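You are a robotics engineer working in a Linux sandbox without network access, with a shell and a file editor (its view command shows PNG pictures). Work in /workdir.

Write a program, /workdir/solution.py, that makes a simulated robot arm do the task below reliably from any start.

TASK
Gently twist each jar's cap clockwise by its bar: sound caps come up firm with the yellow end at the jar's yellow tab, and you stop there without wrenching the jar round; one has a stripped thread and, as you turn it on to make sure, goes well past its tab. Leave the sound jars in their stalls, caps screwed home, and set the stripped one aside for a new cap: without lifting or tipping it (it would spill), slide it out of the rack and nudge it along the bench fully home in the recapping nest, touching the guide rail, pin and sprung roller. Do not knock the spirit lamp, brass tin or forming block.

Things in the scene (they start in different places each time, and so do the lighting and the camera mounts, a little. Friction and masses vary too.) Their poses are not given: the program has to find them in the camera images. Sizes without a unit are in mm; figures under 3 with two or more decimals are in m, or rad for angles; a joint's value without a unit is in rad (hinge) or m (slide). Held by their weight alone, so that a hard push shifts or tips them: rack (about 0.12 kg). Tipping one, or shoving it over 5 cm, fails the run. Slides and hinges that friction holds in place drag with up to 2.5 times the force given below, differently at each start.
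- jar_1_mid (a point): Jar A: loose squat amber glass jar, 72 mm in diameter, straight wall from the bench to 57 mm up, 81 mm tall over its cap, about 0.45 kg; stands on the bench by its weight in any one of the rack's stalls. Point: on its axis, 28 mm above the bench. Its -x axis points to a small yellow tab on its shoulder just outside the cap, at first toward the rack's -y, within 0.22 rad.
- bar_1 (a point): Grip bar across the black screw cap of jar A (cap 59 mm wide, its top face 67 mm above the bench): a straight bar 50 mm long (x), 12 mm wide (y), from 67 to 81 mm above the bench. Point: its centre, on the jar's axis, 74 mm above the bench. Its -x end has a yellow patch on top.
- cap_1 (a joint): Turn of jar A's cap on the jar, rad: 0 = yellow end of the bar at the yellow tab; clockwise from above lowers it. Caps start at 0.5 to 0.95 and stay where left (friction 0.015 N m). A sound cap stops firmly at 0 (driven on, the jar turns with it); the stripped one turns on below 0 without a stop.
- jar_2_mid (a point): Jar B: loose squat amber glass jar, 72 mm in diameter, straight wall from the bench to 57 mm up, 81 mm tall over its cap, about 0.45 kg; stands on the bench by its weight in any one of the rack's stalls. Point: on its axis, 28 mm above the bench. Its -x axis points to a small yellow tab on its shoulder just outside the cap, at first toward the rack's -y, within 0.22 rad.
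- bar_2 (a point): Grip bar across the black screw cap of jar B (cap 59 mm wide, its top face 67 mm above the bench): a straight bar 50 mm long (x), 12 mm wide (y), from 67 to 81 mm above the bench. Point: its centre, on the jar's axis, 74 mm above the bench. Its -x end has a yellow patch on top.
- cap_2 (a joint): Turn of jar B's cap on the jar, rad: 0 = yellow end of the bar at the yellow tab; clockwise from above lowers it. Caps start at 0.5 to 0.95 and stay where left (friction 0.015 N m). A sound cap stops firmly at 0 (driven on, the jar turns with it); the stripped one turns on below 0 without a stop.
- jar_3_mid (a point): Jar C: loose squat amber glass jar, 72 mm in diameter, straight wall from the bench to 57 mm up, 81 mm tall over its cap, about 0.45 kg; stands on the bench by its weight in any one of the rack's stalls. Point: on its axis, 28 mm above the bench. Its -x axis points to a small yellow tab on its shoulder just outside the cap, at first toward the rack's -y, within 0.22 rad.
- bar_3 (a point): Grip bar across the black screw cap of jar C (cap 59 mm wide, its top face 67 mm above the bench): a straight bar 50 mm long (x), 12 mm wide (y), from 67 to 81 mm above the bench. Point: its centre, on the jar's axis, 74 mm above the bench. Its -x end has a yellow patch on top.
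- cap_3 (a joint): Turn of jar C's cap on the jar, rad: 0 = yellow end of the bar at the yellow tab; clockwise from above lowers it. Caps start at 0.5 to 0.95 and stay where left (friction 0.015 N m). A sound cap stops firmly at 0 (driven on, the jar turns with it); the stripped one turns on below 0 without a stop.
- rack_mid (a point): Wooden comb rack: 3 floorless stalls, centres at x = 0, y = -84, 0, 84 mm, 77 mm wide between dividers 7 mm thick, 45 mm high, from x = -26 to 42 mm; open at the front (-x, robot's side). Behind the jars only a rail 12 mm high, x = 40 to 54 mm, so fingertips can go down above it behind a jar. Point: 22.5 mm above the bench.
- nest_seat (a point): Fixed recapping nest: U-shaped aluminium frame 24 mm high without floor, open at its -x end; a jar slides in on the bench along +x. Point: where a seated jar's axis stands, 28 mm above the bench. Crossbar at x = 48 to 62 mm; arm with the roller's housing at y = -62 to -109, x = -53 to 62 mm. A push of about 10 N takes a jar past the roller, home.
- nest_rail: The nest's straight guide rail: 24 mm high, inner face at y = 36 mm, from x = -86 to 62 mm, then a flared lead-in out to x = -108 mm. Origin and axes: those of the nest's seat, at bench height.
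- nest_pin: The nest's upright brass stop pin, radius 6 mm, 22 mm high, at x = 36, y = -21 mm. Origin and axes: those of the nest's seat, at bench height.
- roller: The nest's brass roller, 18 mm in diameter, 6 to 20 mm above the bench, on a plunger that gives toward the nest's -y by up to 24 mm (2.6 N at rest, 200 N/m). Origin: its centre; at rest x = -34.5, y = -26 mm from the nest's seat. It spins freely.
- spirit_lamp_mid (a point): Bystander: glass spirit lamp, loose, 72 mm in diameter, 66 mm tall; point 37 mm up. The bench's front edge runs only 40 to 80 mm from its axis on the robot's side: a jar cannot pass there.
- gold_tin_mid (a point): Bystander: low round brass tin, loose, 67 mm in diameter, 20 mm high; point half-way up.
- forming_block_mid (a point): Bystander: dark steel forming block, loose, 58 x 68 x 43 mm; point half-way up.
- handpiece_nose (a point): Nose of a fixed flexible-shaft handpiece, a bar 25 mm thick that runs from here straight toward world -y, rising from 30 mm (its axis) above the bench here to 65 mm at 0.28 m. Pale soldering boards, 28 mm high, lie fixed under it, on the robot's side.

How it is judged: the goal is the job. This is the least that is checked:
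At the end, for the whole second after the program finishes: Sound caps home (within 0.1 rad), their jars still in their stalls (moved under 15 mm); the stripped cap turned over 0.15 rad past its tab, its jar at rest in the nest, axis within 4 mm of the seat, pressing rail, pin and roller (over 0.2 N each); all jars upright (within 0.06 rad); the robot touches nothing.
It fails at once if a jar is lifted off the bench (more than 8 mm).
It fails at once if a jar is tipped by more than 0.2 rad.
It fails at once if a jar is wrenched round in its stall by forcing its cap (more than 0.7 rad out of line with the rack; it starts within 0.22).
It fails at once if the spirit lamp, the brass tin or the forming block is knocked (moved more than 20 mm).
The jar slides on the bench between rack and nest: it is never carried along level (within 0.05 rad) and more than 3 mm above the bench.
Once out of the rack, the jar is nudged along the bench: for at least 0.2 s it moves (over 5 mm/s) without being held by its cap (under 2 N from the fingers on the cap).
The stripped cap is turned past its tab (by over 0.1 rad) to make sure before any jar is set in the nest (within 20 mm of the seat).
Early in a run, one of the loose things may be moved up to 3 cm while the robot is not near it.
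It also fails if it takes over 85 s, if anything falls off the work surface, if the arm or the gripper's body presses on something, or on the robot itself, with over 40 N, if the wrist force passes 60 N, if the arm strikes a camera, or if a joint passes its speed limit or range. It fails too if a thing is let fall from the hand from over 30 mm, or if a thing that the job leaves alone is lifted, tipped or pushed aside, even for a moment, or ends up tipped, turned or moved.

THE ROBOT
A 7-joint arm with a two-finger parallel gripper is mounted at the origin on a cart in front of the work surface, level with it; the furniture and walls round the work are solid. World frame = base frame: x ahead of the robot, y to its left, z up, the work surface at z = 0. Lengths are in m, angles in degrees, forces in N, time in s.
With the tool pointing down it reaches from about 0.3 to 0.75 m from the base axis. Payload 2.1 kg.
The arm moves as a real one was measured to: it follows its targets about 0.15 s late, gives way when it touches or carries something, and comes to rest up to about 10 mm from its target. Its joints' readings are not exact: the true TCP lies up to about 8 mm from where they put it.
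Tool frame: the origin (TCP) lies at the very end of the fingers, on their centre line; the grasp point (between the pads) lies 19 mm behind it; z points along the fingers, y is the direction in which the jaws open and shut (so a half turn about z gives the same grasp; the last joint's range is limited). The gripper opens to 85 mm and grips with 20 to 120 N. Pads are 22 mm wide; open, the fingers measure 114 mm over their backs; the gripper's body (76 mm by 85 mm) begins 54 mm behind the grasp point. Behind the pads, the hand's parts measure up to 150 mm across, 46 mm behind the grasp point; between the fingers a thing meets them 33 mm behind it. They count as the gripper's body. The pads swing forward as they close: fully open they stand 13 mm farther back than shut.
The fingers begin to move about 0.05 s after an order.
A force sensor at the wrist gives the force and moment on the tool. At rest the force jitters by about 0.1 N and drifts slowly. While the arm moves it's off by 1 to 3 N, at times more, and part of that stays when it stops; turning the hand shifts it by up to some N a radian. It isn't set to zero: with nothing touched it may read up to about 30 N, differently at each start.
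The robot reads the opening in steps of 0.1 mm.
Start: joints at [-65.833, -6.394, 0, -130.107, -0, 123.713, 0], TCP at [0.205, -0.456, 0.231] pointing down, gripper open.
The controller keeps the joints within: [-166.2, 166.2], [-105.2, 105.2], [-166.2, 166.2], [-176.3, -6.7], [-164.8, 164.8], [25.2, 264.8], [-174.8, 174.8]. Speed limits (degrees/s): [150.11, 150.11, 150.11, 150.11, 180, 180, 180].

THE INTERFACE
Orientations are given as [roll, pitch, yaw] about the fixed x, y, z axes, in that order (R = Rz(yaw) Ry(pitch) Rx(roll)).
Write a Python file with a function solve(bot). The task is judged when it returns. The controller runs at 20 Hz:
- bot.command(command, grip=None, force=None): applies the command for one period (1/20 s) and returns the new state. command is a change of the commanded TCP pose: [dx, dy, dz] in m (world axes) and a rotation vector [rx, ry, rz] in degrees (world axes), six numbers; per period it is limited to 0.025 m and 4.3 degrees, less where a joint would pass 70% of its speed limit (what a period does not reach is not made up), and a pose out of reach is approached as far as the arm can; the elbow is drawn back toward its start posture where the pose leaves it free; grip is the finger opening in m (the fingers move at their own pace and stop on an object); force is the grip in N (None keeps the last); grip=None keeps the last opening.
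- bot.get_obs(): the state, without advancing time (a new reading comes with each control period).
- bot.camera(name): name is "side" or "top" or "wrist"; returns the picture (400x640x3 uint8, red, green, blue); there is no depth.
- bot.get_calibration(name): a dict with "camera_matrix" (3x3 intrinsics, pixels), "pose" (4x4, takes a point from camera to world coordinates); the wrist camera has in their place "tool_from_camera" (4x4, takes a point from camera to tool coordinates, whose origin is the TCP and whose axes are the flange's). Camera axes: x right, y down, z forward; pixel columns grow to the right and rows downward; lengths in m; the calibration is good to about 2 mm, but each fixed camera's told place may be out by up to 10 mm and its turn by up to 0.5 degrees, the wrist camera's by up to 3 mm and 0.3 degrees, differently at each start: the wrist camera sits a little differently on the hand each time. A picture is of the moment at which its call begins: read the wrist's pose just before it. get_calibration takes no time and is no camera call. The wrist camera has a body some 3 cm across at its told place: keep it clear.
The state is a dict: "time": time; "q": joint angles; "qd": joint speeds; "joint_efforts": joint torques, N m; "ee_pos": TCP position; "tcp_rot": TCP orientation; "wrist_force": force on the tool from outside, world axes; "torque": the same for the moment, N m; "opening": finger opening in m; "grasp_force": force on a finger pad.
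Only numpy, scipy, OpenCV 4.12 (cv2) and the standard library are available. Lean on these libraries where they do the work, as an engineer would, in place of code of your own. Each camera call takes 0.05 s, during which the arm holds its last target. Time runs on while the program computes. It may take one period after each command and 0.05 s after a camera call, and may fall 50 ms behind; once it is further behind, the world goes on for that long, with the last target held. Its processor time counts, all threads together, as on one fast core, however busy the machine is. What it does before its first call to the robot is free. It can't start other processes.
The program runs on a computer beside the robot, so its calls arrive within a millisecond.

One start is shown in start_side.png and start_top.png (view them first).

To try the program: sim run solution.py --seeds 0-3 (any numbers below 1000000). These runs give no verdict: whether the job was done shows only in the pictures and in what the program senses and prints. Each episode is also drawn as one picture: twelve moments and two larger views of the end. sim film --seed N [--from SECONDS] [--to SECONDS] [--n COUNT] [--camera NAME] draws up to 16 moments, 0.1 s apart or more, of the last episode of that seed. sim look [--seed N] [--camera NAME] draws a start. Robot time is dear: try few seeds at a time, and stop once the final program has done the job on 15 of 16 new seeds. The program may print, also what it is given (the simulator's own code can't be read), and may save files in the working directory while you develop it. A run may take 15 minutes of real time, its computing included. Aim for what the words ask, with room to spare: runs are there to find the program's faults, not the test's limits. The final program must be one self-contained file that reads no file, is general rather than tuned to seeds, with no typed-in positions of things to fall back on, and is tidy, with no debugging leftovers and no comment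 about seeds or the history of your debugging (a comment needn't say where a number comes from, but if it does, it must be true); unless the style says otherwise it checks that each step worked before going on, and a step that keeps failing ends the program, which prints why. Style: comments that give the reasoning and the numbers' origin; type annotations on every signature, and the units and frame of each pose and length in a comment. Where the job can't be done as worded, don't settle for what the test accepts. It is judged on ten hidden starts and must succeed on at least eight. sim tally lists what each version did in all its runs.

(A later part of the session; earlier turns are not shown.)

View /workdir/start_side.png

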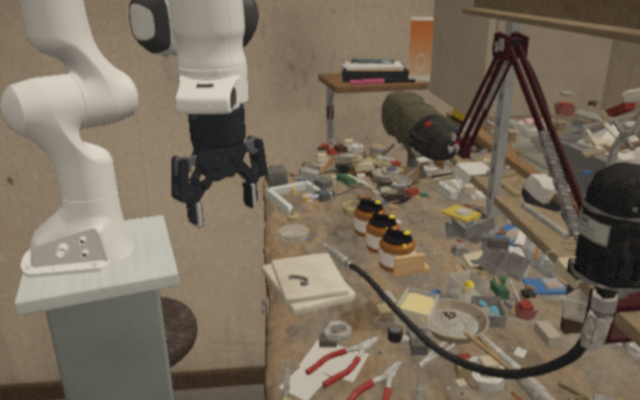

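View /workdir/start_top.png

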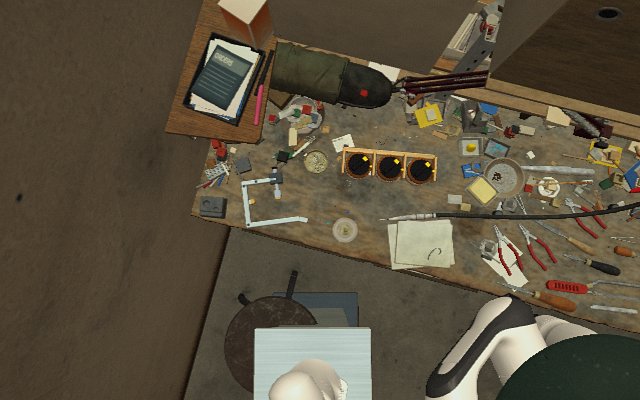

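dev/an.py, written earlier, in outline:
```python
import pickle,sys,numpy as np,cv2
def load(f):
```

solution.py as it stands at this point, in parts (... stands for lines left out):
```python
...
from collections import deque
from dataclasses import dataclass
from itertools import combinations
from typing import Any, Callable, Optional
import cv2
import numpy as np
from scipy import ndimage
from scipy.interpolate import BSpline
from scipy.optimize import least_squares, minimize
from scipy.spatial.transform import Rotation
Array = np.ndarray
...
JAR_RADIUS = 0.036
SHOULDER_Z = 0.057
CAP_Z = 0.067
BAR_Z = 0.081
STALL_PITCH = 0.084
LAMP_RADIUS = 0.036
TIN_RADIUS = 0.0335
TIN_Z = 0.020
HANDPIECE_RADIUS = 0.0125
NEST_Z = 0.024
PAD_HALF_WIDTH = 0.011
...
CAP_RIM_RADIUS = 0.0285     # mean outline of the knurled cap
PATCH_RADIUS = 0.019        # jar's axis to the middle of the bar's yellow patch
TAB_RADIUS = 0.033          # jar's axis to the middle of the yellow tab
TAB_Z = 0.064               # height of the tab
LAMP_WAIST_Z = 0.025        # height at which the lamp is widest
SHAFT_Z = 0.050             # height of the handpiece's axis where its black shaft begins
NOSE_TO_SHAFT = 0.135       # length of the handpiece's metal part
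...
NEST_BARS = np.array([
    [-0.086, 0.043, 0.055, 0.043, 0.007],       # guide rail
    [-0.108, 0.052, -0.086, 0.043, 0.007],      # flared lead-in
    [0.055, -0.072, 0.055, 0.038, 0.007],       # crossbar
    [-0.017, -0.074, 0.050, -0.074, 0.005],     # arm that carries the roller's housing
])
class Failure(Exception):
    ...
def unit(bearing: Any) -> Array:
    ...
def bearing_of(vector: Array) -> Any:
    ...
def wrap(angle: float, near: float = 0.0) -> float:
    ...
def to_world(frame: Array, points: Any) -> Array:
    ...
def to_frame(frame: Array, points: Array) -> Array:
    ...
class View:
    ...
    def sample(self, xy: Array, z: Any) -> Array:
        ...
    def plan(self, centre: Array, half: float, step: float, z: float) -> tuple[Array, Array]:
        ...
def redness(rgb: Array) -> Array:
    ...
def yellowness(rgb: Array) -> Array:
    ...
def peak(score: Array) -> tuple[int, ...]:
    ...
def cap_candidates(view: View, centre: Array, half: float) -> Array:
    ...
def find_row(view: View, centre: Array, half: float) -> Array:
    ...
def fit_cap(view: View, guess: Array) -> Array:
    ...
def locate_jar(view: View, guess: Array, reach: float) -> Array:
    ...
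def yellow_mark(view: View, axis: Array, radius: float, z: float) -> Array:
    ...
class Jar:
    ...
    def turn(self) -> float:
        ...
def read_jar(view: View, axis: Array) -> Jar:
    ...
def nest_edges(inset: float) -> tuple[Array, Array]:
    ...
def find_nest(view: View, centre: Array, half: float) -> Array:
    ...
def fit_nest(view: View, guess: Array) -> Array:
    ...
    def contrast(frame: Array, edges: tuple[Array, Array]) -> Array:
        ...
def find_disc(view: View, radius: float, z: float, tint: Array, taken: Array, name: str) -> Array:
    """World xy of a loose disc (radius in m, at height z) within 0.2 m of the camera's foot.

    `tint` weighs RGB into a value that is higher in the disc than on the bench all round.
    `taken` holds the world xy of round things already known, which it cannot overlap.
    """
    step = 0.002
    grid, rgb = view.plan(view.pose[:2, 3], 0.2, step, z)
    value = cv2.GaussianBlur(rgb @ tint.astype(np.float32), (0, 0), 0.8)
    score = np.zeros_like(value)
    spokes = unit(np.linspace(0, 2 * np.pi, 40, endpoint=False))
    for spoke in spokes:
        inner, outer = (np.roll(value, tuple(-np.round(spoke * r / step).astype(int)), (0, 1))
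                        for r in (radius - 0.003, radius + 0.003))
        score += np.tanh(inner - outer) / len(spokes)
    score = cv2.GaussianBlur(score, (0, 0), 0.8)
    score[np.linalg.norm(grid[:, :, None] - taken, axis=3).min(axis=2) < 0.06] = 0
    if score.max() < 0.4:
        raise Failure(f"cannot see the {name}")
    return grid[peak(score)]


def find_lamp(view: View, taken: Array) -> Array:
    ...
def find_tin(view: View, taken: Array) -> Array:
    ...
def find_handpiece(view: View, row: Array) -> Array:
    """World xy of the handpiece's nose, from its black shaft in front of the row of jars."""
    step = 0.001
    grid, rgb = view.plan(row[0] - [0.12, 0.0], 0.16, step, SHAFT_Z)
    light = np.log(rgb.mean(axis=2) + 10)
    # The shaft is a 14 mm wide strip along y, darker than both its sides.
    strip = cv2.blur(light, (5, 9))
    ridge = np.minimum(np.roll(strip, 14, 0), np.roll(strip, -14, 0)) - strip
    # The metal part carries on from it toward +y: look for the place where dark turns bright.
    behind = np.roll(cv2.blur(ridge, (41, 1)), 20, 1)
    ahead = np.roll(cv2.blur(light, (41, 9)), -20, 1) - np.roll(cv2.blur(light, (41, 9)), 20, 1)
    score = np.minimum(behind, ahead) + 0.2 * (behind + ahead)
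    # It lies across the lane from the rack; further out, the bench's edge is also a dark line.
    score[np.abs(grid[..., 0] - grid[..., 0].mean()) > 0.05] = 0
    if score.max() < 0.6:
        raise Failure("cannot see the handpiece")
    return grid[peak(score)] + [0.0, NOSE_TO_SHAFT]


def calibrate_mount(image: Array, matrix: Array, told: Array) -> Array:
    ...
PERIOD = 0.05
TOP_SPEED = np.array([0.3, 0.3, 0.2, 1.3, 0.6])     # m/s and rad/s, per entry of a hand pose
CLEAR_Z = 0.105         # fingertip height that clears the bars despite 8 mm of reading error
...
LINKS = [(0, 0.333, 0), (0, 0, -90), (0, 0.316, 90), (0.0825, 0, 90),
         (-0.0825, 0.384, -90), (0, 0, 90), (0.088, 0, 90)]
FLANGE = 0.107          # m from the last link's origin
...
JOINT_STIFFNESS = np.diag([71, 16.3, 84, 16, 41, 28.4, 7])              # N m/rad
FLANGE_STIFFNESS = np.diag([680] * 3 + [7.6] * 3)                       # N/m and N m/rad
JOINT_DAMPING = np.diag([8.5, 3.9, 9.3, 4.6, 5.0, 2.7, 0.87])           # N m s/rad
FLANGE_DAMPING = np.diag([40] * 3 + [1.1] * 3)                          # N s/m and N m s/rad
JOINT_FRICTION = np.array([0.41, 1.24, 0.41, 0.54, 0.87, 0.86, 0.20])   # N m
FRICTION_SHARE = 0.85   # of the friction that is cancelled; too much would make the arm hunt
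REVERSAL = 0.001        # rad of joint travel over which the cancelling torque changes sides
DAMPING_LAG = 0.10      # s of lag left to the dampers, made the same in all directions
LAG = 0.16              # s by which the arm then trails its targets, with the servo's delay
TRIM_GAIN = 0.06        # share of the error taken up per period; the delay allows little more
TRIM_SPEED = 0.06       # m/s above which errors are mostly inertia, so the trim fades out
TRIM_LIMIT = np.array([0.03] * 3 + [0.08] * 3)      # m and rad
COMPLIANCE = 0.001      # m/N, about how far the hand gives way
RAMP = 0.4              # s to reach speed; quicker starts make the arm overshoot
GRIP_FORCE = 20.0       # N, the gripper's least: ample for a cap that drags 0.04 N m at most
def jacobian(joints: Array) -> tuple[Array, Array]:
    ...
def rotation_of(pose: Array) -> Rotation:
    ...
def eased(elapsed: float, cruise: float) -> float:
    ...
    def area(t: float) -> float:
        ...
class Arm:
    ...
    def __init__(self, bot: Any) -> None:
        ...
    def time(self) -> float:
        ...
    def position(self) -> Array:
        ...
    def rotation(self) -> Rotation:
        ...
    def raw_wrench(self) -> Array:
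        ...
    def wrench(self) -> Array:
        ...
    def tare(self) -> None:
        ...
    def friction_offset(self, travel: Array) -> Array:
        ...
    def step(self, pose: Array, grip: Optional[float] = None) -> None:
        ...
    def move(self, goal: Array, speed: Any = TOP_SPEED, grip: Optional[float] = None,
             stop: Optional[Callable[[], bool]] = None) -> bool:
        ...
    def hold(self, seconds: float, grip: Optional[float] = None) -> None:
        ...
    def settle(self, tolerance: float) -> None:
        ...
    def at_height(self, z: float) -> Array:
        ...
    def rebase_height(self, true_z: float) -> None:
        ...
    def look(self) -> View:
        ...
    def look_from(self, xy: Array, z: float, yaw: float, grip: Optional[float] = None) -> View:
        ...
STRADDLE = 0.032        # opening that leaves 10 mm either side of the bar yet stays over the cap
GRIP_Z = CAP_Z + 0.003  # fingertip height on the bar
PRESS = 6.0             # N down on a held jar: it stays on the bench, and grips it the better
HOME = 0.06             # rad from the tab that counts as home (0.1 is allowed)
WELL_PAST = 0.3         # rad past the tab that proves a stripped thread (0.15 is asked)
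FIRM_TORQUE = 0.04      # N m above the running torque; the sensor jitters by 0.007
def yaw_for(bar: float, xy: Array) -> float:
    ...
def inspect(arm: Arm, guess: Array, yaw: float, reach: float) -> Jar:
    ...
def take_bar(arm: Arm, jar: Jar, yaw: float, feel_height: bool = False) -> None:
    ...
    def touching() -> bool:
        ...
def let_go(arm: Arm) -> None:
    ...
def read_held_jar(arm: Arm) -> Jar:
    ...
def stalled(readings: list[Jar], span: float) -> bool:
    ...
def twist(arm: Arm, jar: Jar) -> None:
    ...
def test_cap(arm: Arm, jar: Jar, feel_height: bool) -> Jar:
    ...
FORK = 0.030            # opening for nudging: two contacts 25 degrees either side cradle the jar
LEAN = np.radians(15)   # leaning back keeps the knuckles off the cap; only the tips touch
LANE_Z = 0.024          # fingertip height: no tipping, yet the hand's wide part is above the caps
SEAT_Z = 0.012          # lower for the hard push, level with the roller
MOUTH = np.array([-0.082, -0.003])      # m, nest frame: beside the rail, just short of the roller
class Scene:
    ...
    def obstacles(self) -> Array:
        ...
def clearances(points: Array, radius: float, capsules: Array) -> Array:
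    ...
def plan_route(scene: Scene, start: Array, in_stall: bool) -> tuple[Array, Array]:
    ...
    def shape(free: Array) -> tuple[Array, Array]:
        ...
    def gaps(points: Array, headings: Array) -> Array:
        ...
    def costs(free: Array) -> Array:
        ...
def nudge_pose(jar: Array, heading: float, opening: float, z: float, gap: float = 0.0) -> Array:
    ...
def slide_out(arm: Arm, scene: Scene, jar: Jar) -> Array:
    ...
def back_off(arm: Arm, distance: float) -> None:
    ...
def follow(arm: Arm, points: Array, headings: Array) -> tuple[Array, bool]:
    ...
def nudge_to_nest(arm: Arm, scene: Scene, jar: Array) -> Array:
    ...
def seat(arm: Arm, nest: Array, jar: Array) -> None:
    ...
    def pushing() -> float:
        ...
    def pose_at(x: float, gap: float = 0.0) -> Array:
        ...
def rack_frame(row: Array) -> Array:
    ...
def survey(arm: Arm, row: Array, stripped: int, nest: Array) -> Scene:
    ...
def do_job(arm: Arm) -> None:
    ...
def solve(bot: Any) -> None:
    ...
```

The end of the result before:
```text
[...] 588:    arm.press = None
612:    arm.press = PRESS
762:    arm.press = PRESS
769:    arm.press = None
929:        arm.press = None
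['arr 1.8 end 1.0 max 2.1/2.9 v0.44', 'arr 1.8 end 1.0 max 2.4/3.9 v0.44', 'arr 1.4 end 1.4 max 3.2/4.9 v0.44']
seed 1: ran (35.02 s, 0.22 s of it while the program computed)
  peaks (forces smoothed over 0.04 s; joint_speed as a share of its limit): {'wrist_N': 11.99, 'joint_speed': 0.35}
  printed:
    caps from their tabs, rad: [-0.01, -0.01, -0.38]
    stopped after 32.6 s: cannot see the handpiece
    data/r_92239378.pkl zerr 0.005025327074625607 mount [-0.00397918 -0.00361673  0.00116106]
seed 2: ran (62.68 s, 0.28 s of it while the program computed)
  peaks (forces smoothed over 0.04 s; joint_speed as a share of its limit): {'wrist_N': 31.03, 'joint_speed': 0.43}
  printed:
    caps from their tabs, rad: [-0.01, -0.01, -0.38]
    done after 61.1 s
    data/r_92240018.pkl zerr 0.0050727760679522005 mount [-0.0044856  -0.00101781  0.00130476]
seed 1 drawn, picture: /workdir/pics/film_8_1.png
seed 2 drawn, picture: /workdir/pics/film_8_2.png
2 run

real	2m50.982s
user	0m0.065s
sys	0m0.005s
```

```bash
cd /workdir; python3 dev/an.py data/r_92239378.pkl | grep -v -e locate_jar -e read_held; python3 dev/an.py data/r_92240018.pkl | awk '!/read_held/ || NR%2==0'; python3 - <<'E'
import pickle,cv2,numpy as np
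a=pickle.load(open('data/r_92239378.pkl','rb'));b=pickle.load(open('data/r_92240018.pkl','rb'))
D=lambda v:cv2.imdecode(v[1],1)[...,::-1]
i0=[c[3] for c in b['calls'] if c[0]=='survey'][0]
ims=[D(a['views'][-1])]+[D(b['views'][i]) for i in (i0-2,i0-1,i0,i0+2,i0+4,-4,-2,-1)]
cv2.imwrite('c.png',np.vstack([np.hstack(ims[i:i+3]) for i in (0,3,6)]))
E
```

View /workdir/c.png

View /workdir/a.png

View /workdir/b.png

```text
find_row       0.05 0.05 v-1 [[ 0.5824 -0.267 ] [ 0.5824 -0.185 ] [ 0.5784 -0.099 ]]
fit_nest       0.05 0.05 v-1 [0.4582 0.1234 1.8005]
find_nest      0.05 0.05 v-1 [0.4582 0.1234 1.8005]
find_row       3.06 3.06 v1 [[ 0.5931 -0.2897] [ 0.5931 -0.2057] [ 0.5911 -0.1217]]
inspect        3.06 4.36 v2 {'axis': ([ 0.5942, -0.2868]), 'bar': (-1.010332772383415), 'tab': (-1.605148045421886)}
take_bar       4.36 8.91 v2 None
twist          8.91 11.51 v15 None
let_go         11.51 12.36 v15 None
inspect        12.36 13.16 v16 {'axis': ([ 0.5934, -0.2864]), 'bar': (-1.675533240881702), 'tab': (-1.6627171028276406)}
inspect        13.16 14.61 v17 {'axis': ([ 0.5949, -0.2038]), 'bar': (-0.7467910780006402), 'tab': (-1.5851334211305725)}
take_bar       14.61 17.41 v17 None
twist          17.41 20.56 v32 None
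let_go         20.56 21.41 v32 None
inspect        21.41 22.21 v33 {'axis': ([ 0.5944, -0.2032]), 'bar': (-1.688185233973298), 'tab': (-1.6763407193460484)}
inspect        22.21 23.51 v34 {'axis': ([ 0.5922, -0.1176]), 'bar': (-0.9319106524101969), 'tab': (-1.5448434531672819)}
take_bar       23.51 26.21 v34 None
twist          26.21 29.66 v55 None
let_go         29.66 30.51 v55 None
inspect        30.51 31.31 v56 {'axis': ([ 0.59  , -0.1172]), 'bar': (-1.9171431542697814), 'tab': (-1.5393030706549047)}
find_handpiece 32.61 32.61 v57 FAIL cannot see the handpiece
survey         31.31 32.61 v57 FAIL cannot see the handpiece
find_row       0.05 0.05 v-1 [[ 0.5842 -0.3125] [ 0.5922 -0.2305] [ 0.6022 -0.1465]]
fit_nest       0.05 0.05 v-1 [0.4753 0.1171 1.6935]
find_nest      0.05 0.05 v-1 [0.4753 0.1171 1.6935]
find_row       3.00 3.00 v1 [[ 0.5769 -0.3238] [ 0.5869 -0.2418] [ 0.5969 -0.1598]]
locate_jar     4.30 4.30 v2 [ 0.5803 -0.3216]
inspect        3.00 4.30 v2 {'axis': ([ 0.5803, -0.3216]), 'bar': (-1.0454154771205255), 'tab': (-1.6411684419687)}
take_bar       4.30 8.75 v2 None
read_held_jar  10.05 10.05 v3 [ 0.58   -0.3214] turn 0.135 tab -1.625 tz 0.025 fz 4.9
read_held_jar  10.25 10.25 v5 [ 0.58   -0.3214] turn 0.112 tab -1.626 tz 0.027 fz 5.0
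read_held_jar  10.45 10.45 v7 [ 0.5798 -0.3214] turn 0.079 tab -1.624 tz 0.034 fz 5.5
read_held_jar  10.65 10.65 v9 [ 0.5799 -0.3213] turn 0.049 tab -1.628 tz 0.030 fz 6.0
read_held_jar  10.85 10.85 v11 [ 0.5798 -0.3214] turn 0.014 tab -1.628 tz 0.029 fz 6.5
read_held_jar  11.05 11.05 v13 [ 0.5799 -0.3213] turn -0.003 tab -1.643 tz 0.074 fz 5.8
twist          8.75 11.25 v14 None
let_go         11.25 12.10 v14 None
locate_jar     12.90 12.90 v15 [ 0.5796 -0.3211]
inspect        12.10 12.90 v15 {'axis': ([ 0.5796, -0.3211]), 'bar': (-1.697054849807967), 'tab': (-1.6870350178709044)}
locate_jar     14.10 14.10 v16 [ 0.5889 -0.2383]
inspect        12.90 14.10 v16 {'axis': ([ 0.5889, -0.2383]), 'bar': (-1.0818792595553117), 'tab': (-1.8922039848739556)}
take_bar       14.10 16.90 v16 None
read_held_jar  18.60 18.60 v18 [ 0.5877 -0.2379] turn 0.124 tab -1.883 tz 0.030 fz 4.2
read_held_jar  18.80 18.80 v20 [ 0.5876 -0.2379] turn 0.106 tab -1.885 tz 0.026 fz 4.6
read_held_jar  19.00 19.00 v22 [ 0.5876 -0.2379] turn 0.073 tab -1.888 tz 0.023 fz 4.9
read_held_jar  19.20 19.20 v24 [ 0.5876 -0.2378] turn 0.040 tab -1.888 tz 0.026 fz 5.1
read_held_jar  19.40 19.40 v26 [ 0.5875 -0.2378] turn 0.005 tab -1.888 tz 0.021 fz 5.0
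read_held_jar  19.60 19.60 v28 [ 0.5877 -0.2377] turn -0.005 tab -1.910 tz 0.054 fz 3.7
twist          16.90 19.80 v29 None
let_go         19.80 20.65 v29 None
locate_jar     21.45 21.45 v30 [ 0.5881 -0.2372]
inspect        20.65 21.45 v30 {'axis': ([ 0.5881, -0.2372]), 'bar': (-1.9649551799028573), 'tab': (-1.9556415103662388)}
locate_jar     22.75 22.75 v31 [ 0.5988 -0.1542]
inspect        21.45 22.75 v31 {'axis': ([ 0.5988, -0.1542]), 'bar': (-1.1790686354686635), 'tab': (-1.8502404257292462)}
take_bar       22.75 25.35 v31 None
read_held_jar  26.85 26.85 v33 [ 0.5976 -0.1538] turn 0.122 tab -1.837 tz 0.029 fz 5.8
read_held_jar  27.05 27.05 v35 [ 0.5974 -0.1538] turn 0.103 tab -1.839 tz 0.031 fz 6.1
read_held_jar  27.25 27.25 v37 [ 0.5973 -0.1537] turn 0.070 tab -1.842 tz 0.027 fz 6.1
read_held_jar  27.45 27.45 v39 [ 0.5972 -0.1538] turn 0.033 tab -1.840 tz 0.028 fz 5.0
read_held_jar  27.65 27.65 v41 [ 0.5971 -0.1537] turn -0.003 tab -1.838 tz 0.023 fz 4.1
read_held_jar  27.85 27.85 v43 [ 0.5971 -0.1537] turn -0.038 tab -1.836 tz 0.024 fz 3.9
read_held_jar  28.05 28.05 v45 [ 0.5971 -0.1536] turn -0.074 tab -1.834 tz 0.027 fz 4.0
read_held_jar  28.25 28.25 v47 [ 0.5972 -0.1536] turn -0.105 tab -1.837 tz 0.026 fz 4.4
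read_held_jar  28.45 28.45 v49 [ 0.5973 -0.1535] turn -0.174 tab -1.845 tz 0.029 fz 5.1
read_held_jar  28.65 28.65 v51 [ 0.5974 -0.1533] turn -0.265 tab -1.844 tz 0.035 fz 5.5
twist          25.35 28.85 v52 None
let_go         28.85 29.70 v52 None
locate_jar     30.50 30.50 v53 [ 0.5967 -0.1525]
inspect        29.70 30.50 v53 {'axis': ([ 0.5967, -0.1525]), 'bar': (-2.2176050814978128), 'tab': (-1.8414833756757965)}
find_handpiece 31.80 31.80 v54 [ 0.4566 -0.2091]
find_lamp      33.45 33.45 v55 [ 0.4097 -0.0878]
find_tin       33.45 33.45 v55 [ 0.6077 -0.0538]
fit_nest       34.65 34.65 v56 [0.4726 0.1094 1.6837]
survey         30.50 34.65 v56 {'rack': ([ 0.5882, -0.2369, -0.1013]), 'nest': ([0.4726, 0.1094, 1.6837]), 'sound': ([[ 0.5796, -0.3211],       [ 0.5881, -0.2372]]), 'lamp': ([ 0.4097, -0.0878]), 'tin': ([ 0.6077, -0.0538]), 'nose': ([ 0.4566, -0.2091])}
locate_jar     36.30 36.30 v57 [ 0.5968 -0.1524]
inspect        34.65 36.30 v57 {'axis': ([ 0.5968, -0.1524]), 'bar': (-2.222396488222323), 'tab': (-1.8434225076879134)}
plan_route     36.30 36.30 v57 (([ 0.5152, -0.1441,  0.4848,  0.0283]), ([1.6   , 1.8258]))
take_bar       36.30 38.95 v57 None
let_go         44.40 45.25 v57 None
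slide_out      34.65 45.25 v57 [ 0.5152 -0.1441]
plan_route     45.25 45.25 v57 (([ 0.5152, -0.1441,  0.4848,  0.0283]), ([1.602 , 1.8256]))
locate_jar     46.30 46.30 v58 [ 0.5154 -0.1458]
plan_route     46.30 46.30 v58 (([ 0.5154, -0.1458,  0.4848,  0.0283]), ([1.6011, 1.8235]))
locate_jar     49.10 49.10 v59 [ 0.5161 -0.1445]
locate_jar     49.65 49.65 v60 [ 0.5163 -0.1196]
locate_jar     50.20 50.20 v61 [ 0.5138 -0.0909]
locate_jar     50.75 50.75 v62 [ 0.5092 -0.0626]
locate_jar     51.30 51.30 v63 [ 0.5029 -0.0361]
locate_jar     51.85 51.85 v64 [ 0.4954 -0.009 ]
locate_jar     52.40 52.40 v65 [0.4884 0.0181]
locate_jar     53.00 53.00 v66 [0.4855 0.0293]
follow         48.55 53.00 v66 (([0.4855, 0.0293]), np.True_)
fit_nest       61.15 61.15 v67 [0.4747 0.1104 1.687 ]
locate_jar     61.15 61.15 v67 [0.4738 0.1119]
seat           53.65 61.15 v67 None
```

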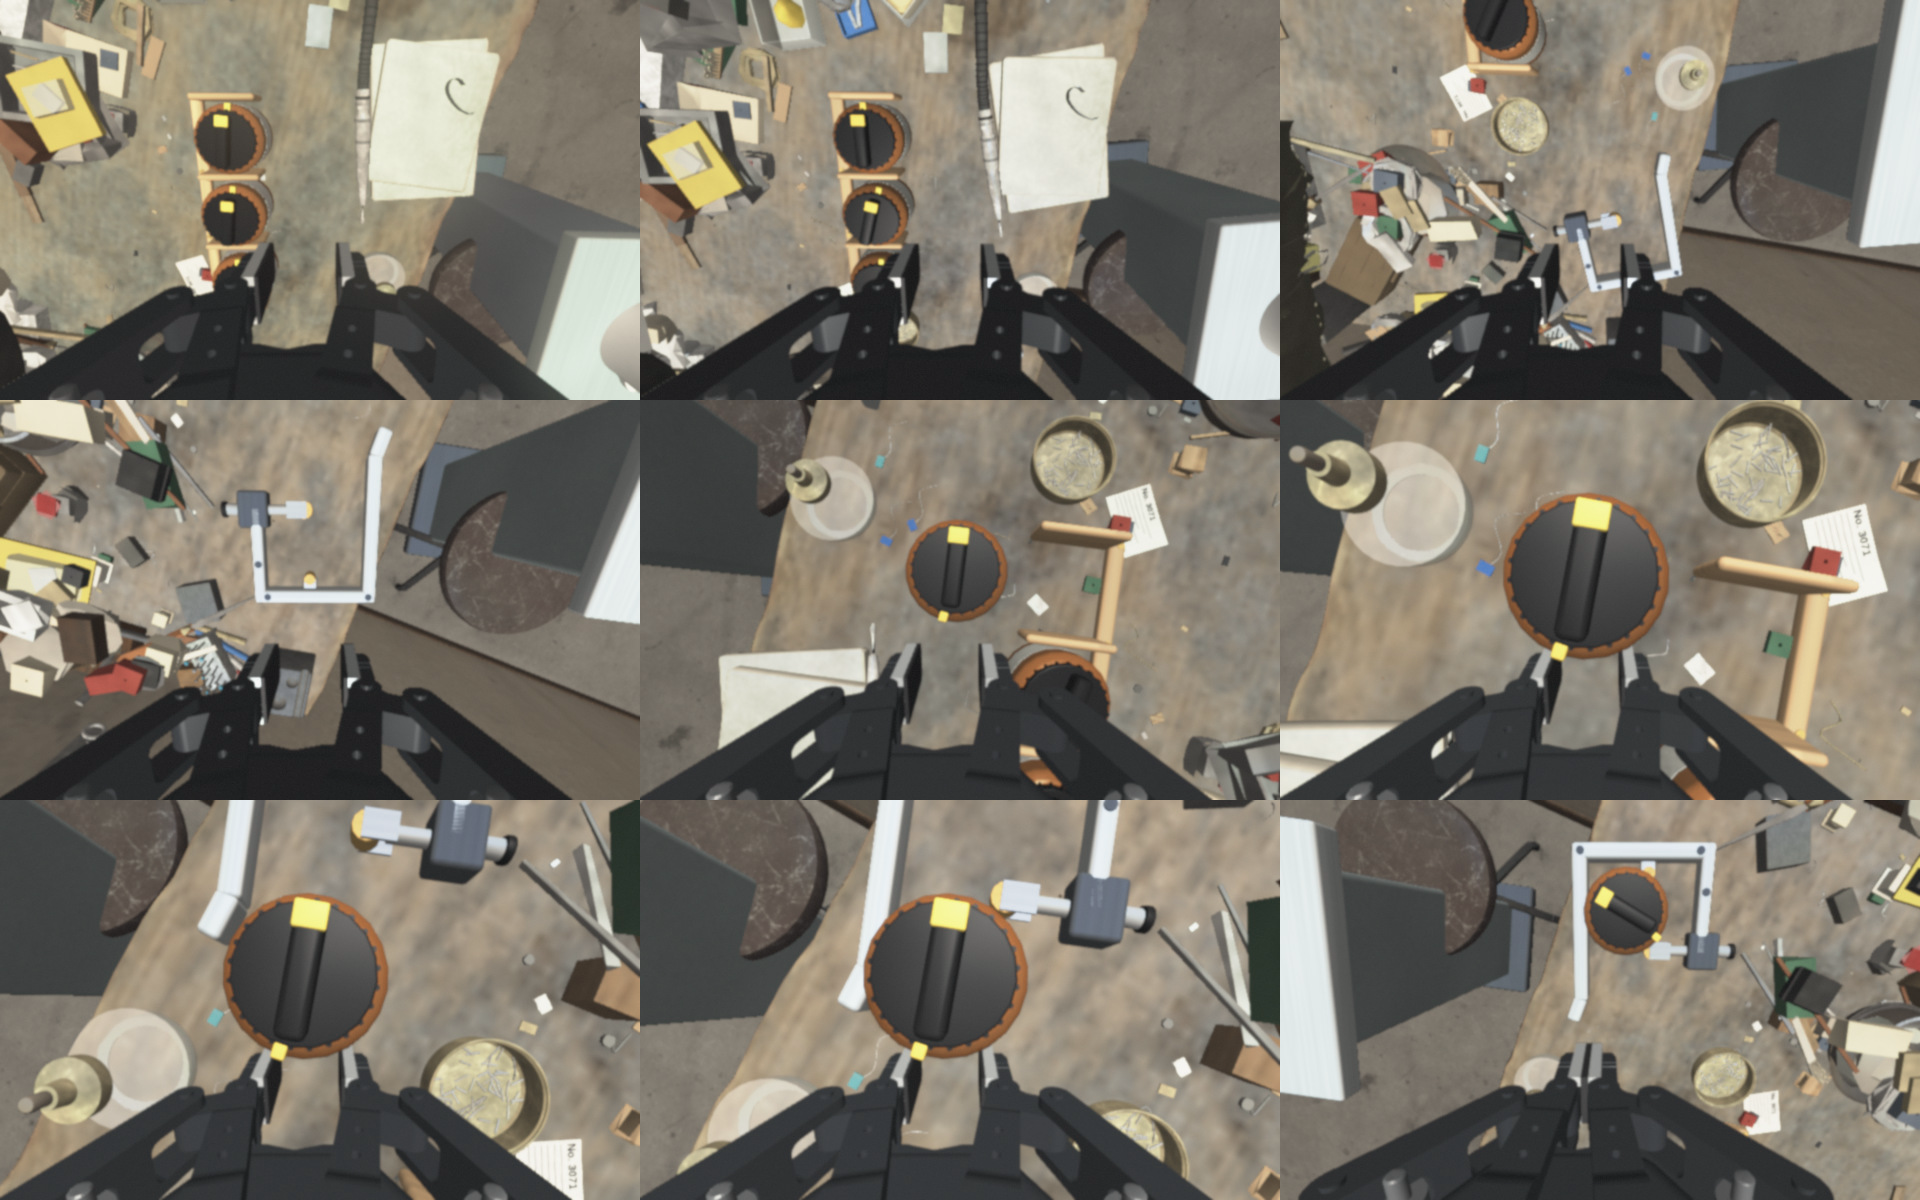

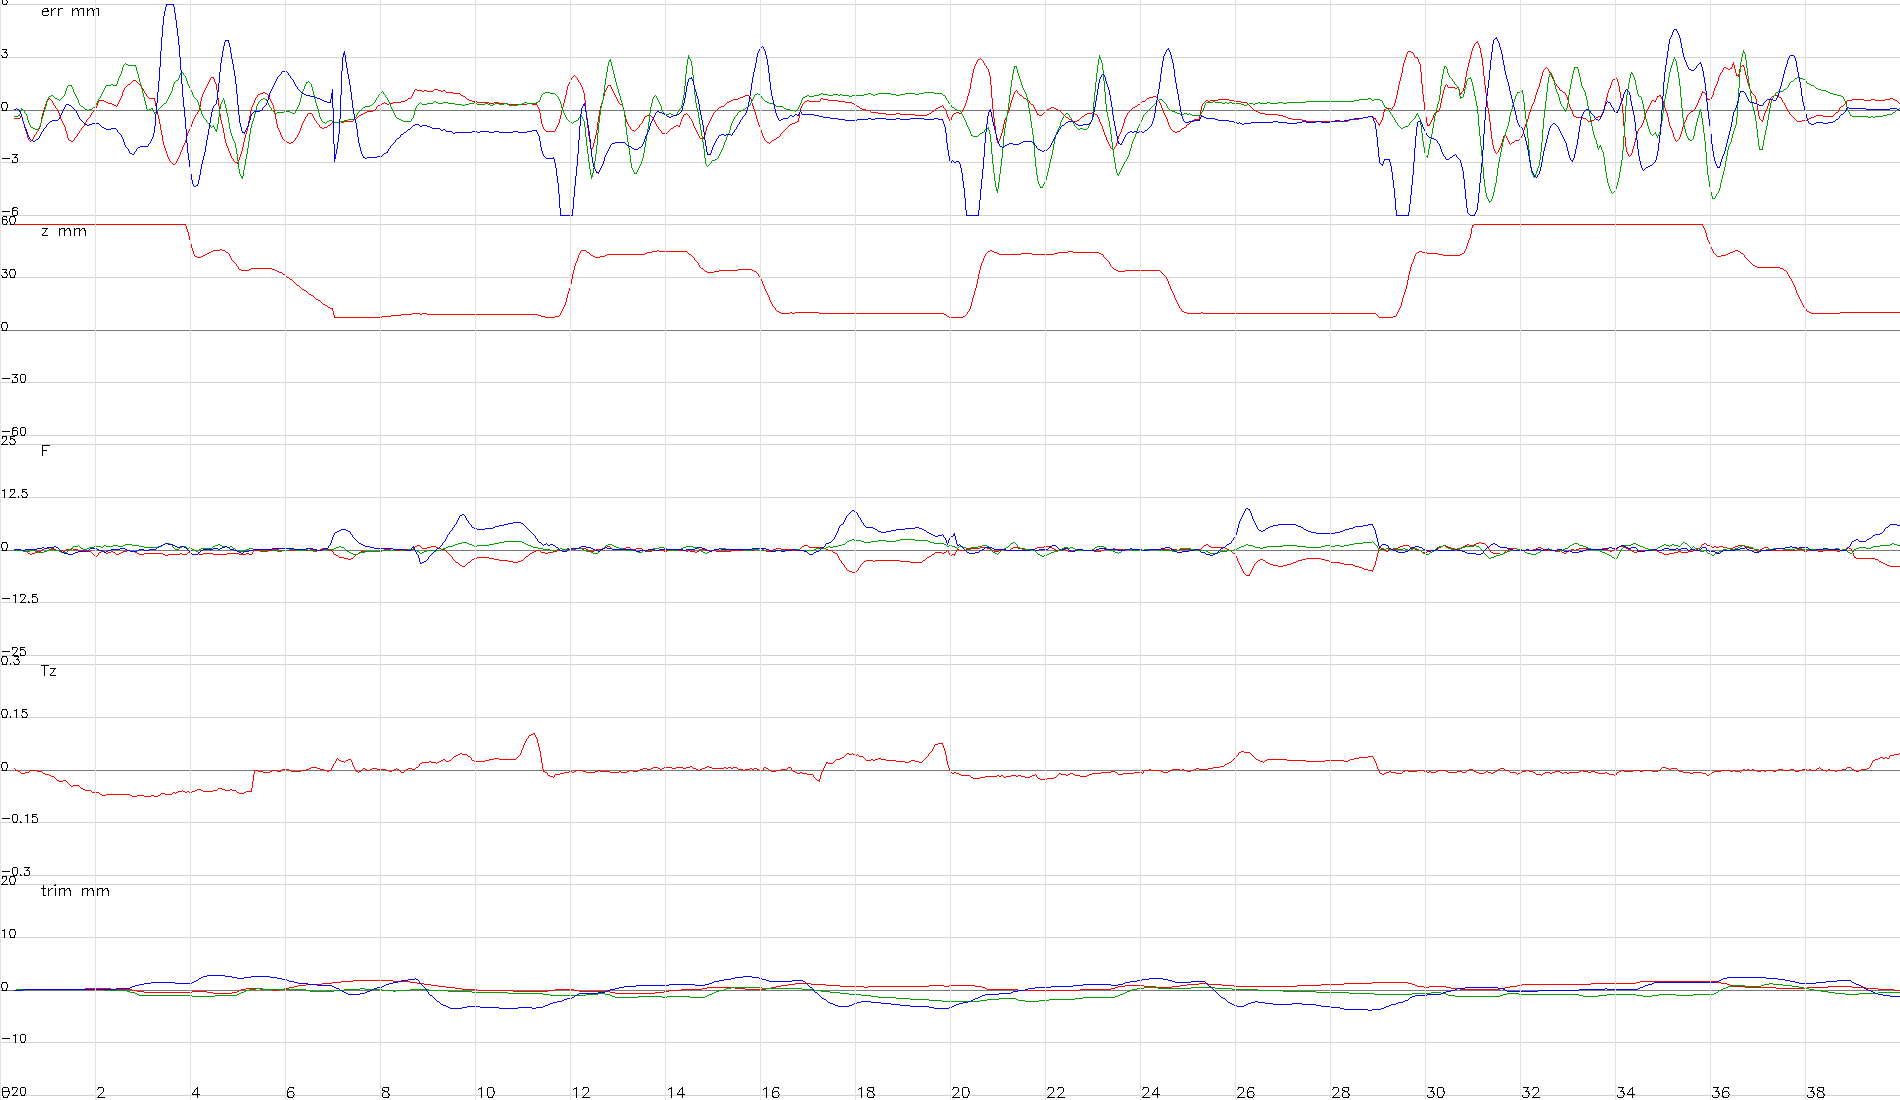

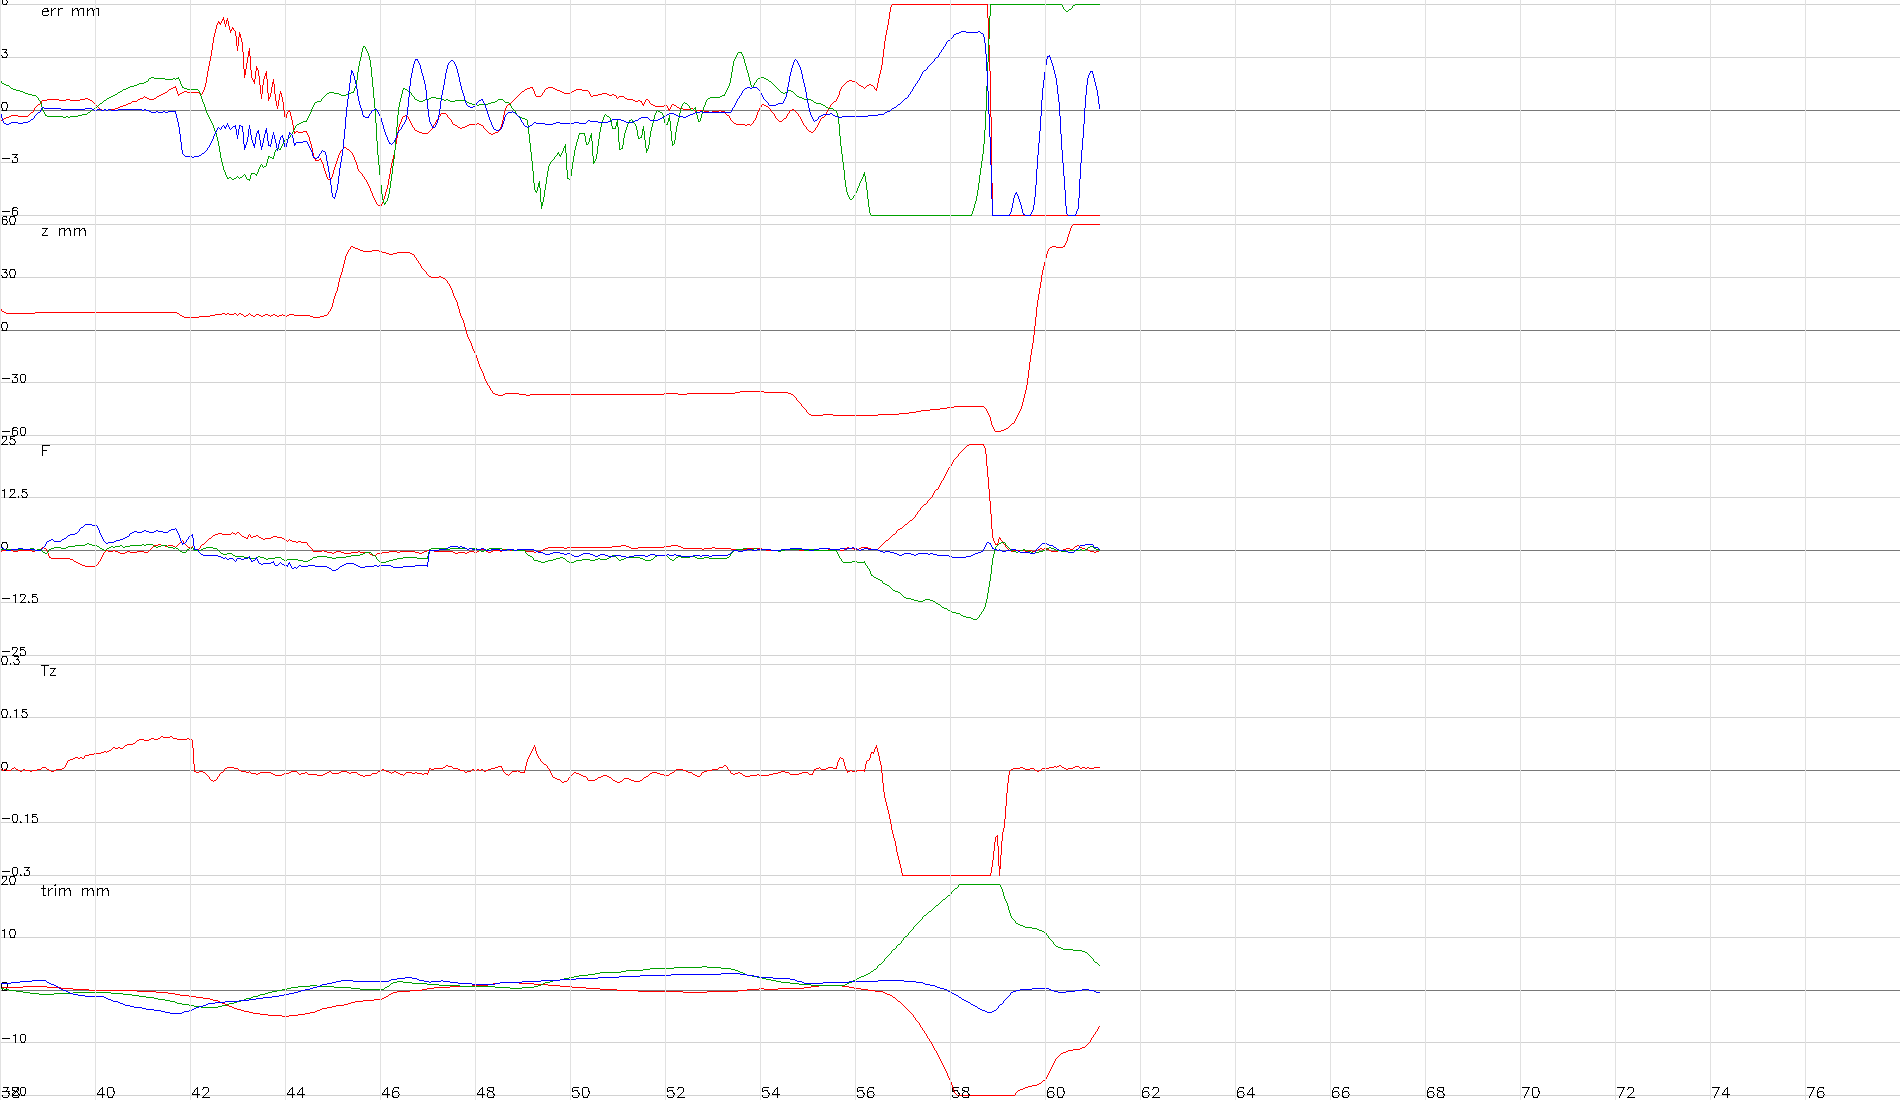

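```bash
cd /workdir; wc solution.py; grep -c '^$' solution.py; python3 - <<'E'
import sys; sys.path.insert(0,'dev'); sys.path.insert(0,'.')
from an import *
import solution as S
L=load('data/r_92240018.pkl'); n=np.array([0.4747,0.1104,1.687]); T=L['T']
for r in T[(T[:,0]>55.4)&(T[:,0]<59.4)][::3]:
    print('%.2f'%r[0],(S.to_frame(n,r[1:3])*1e3+[46.6,0]).round(1),(S.to_frame(n,r[6:8])*1e3+[46.6,0]).round(1),round(r[8]*1e3,1),S.to_frame(np.r_[0,0,n[2]],r[9:11]).round(1),r[11].round(1))
print(T[(T[:,0]>38.3)&(T[:,0]<43)][::4,[0,-1]].T)
src=open('solution.py').read().replace('    if score.max() < 0.6:\n        raise Failure("cannot see the handpiece")','    far=np.linalg.norm(grid-grid[peak(score)],axis=2)>.03; print("hp",score.max(),score[far].max())').replace('    if score.max() < 0.4:','    far=np.linalg.norm(grid-grid[peak(score)],axis=2)>.03; print(name,score.max(),score[far].max())\n    if score.max() < 0.4:')
g={'__name__':'solution'}; exec(src,g)
for f,i,r in [('data/r_92239378.pkl',57,(.593,-.286)),('data/r_92240018.pkl',54,(.58,-.321))]:
    t,im,K,P=load(f)['views'][i]; v=g['View'](cv2.imdecode(im,1),K,P); print(g['find_handpiece'](v,np.array([r])),g['locate_jar'](v,np.array(r),.02))
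t,im,K,P=L['views'][55]; v=g['View'](cv2.imdecode(im,1),K,P); l=g['find_lamp'](v,np.array([[.597,-.152],n[:2]])); g['find_tin'](v,np.array([[.597,-.152],n[:2],l]))
E
```

```text
  931  5910 45357 solution.py
163
55.45 [-83.2  -0.8] [-86.4  -1.1] 11.8 [-0.1  0. ] 0.3
55.60 [-78.7  -0.4] [-83.6  -1.3] 11.6 [-0.2 -0.2] 0.1
55.75 [-74.1  -0. ] [-82.3  -1.4] 11.6 [-2.8  0.4] 0.4
55.90 [-69.6   0.4] [-79.7  -1.1] 11.7 [-2.9 -0.1] 0.4
56.05 [-65.    0.7] [-74.5  -0.6] 11.6 [-2.9  0.2] 0.0
56.20 [-60.4   1.1] [-69.   -0.1] 11.6 [-2.8 -0.4] 0.3
56.35 [-55.8   1.5] [-67.9   0.5] 11.7 [-6.   0.5] 0.1
56.50 [-51.3   1.9] [-65.8   0.9] 11.8 [-7.1  0.4] -0.1
56.65 [-46.7   2.3] [-62.2  -1.1] 11.9 [-8.3 -1.1] -0.4
56.80 [-42.1   2.6] [-57.8  -3.1] 12.1 [-9.8 -2.2] -0.6
56.95 [-37.5   3. ] [-53.9  -4.6] 12.3 [-10.8  -3.8] -1.2
57.10 [-33.    3.4] [-50.1  -5.8] 12.7 [-12.   -4.9] -0.8
57.25 [-28.4   3.8] [-45.2  -7.4] 13.3 [-12.7  -6.3] -1.2
57.40 [-23.8   4.2] [-39.4  -9.2] 14.0 [-13.2  -8.6] -0.8
57.55 [-19.2   4.5] [-34.  -10.8] 14.5 [-13.  -10.2] -0.9
57.70 [-14.7   4.9] [-29.1 -12.1] 14.9 [-13.9 -12.5] -1.1
57.85 [-11.    5.2] [-24.7 -12.9] 15.4 [-15.3 -14.8] -1.3
58.00 [-9.1  5.4] [-21.2 -13.4] 16.0 [-16.7 -17.9] -1.5
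58.15 [-8.7  5.4] [-18.9 -13.7] 16.3 [-17.5 -20.2] -1.8
58.30 [-8.7  5.4] [-17.7 -13.8] 16.5 [-18.3 -22. ] -1.7
58.45 [-10.1   5.4] [-17.1 -13.8] 16.4 [-19.1 -23.3] -1.2
58.60 [-14.4   5.4] [-16.6 -13.8] 16.4 [-19.  -24.5] -0.7
58.75 [-21.3   5.4] [-16.9 -12.8] 15.7 [-15.8 -22.3] 0.8
58.90 [-27.2   5.5] [-4.1 16.6] 5.5 [-2.8 -3. ] 0.5
59.05 [-30.2   5.5] [ 0.  25.5] 2.4 [ 1.3 -3.2] 0.1
59.20 [-30.7   5.5] [-6.  24.8] 4.1 [ 0.9 -0.4] -0.2
59.35 [-30.7   5.5] [-13.3  23.3] 7.7 [-0.3  0.2] 0.1
[[38.35   38.55   38.75   38.95   39.15   39.35   39.55   39.75   39.95   40.15   40.35   40.55   40.75   40.95   41.15   41.35   41.55   41.75   41.95   42.15   42.35   42.55   42.75   42.95  ]
 [ 0.0321  0.0321  0.0321  0.0113  0.0113  0.0113  0.0113  0.0113  0.0113  0.0113  0.0113  0.0113  0.0113  0.0113  0.0113  0.0113  0.0113  0.0122  0.0124  0.0124  0.0124  0.0124  0.0124  0.0124]]
hp 0.5886067 0.5386532
[ 0.503 -0.282] [ 0.5931 -0.2897]
hp 0.73422545 0.5260641
[ 0.457 -0.209] [ 0.578  -0.3246]
lamp 0.85265166 0.52965826
tin 0.48978287 0.29146022
```

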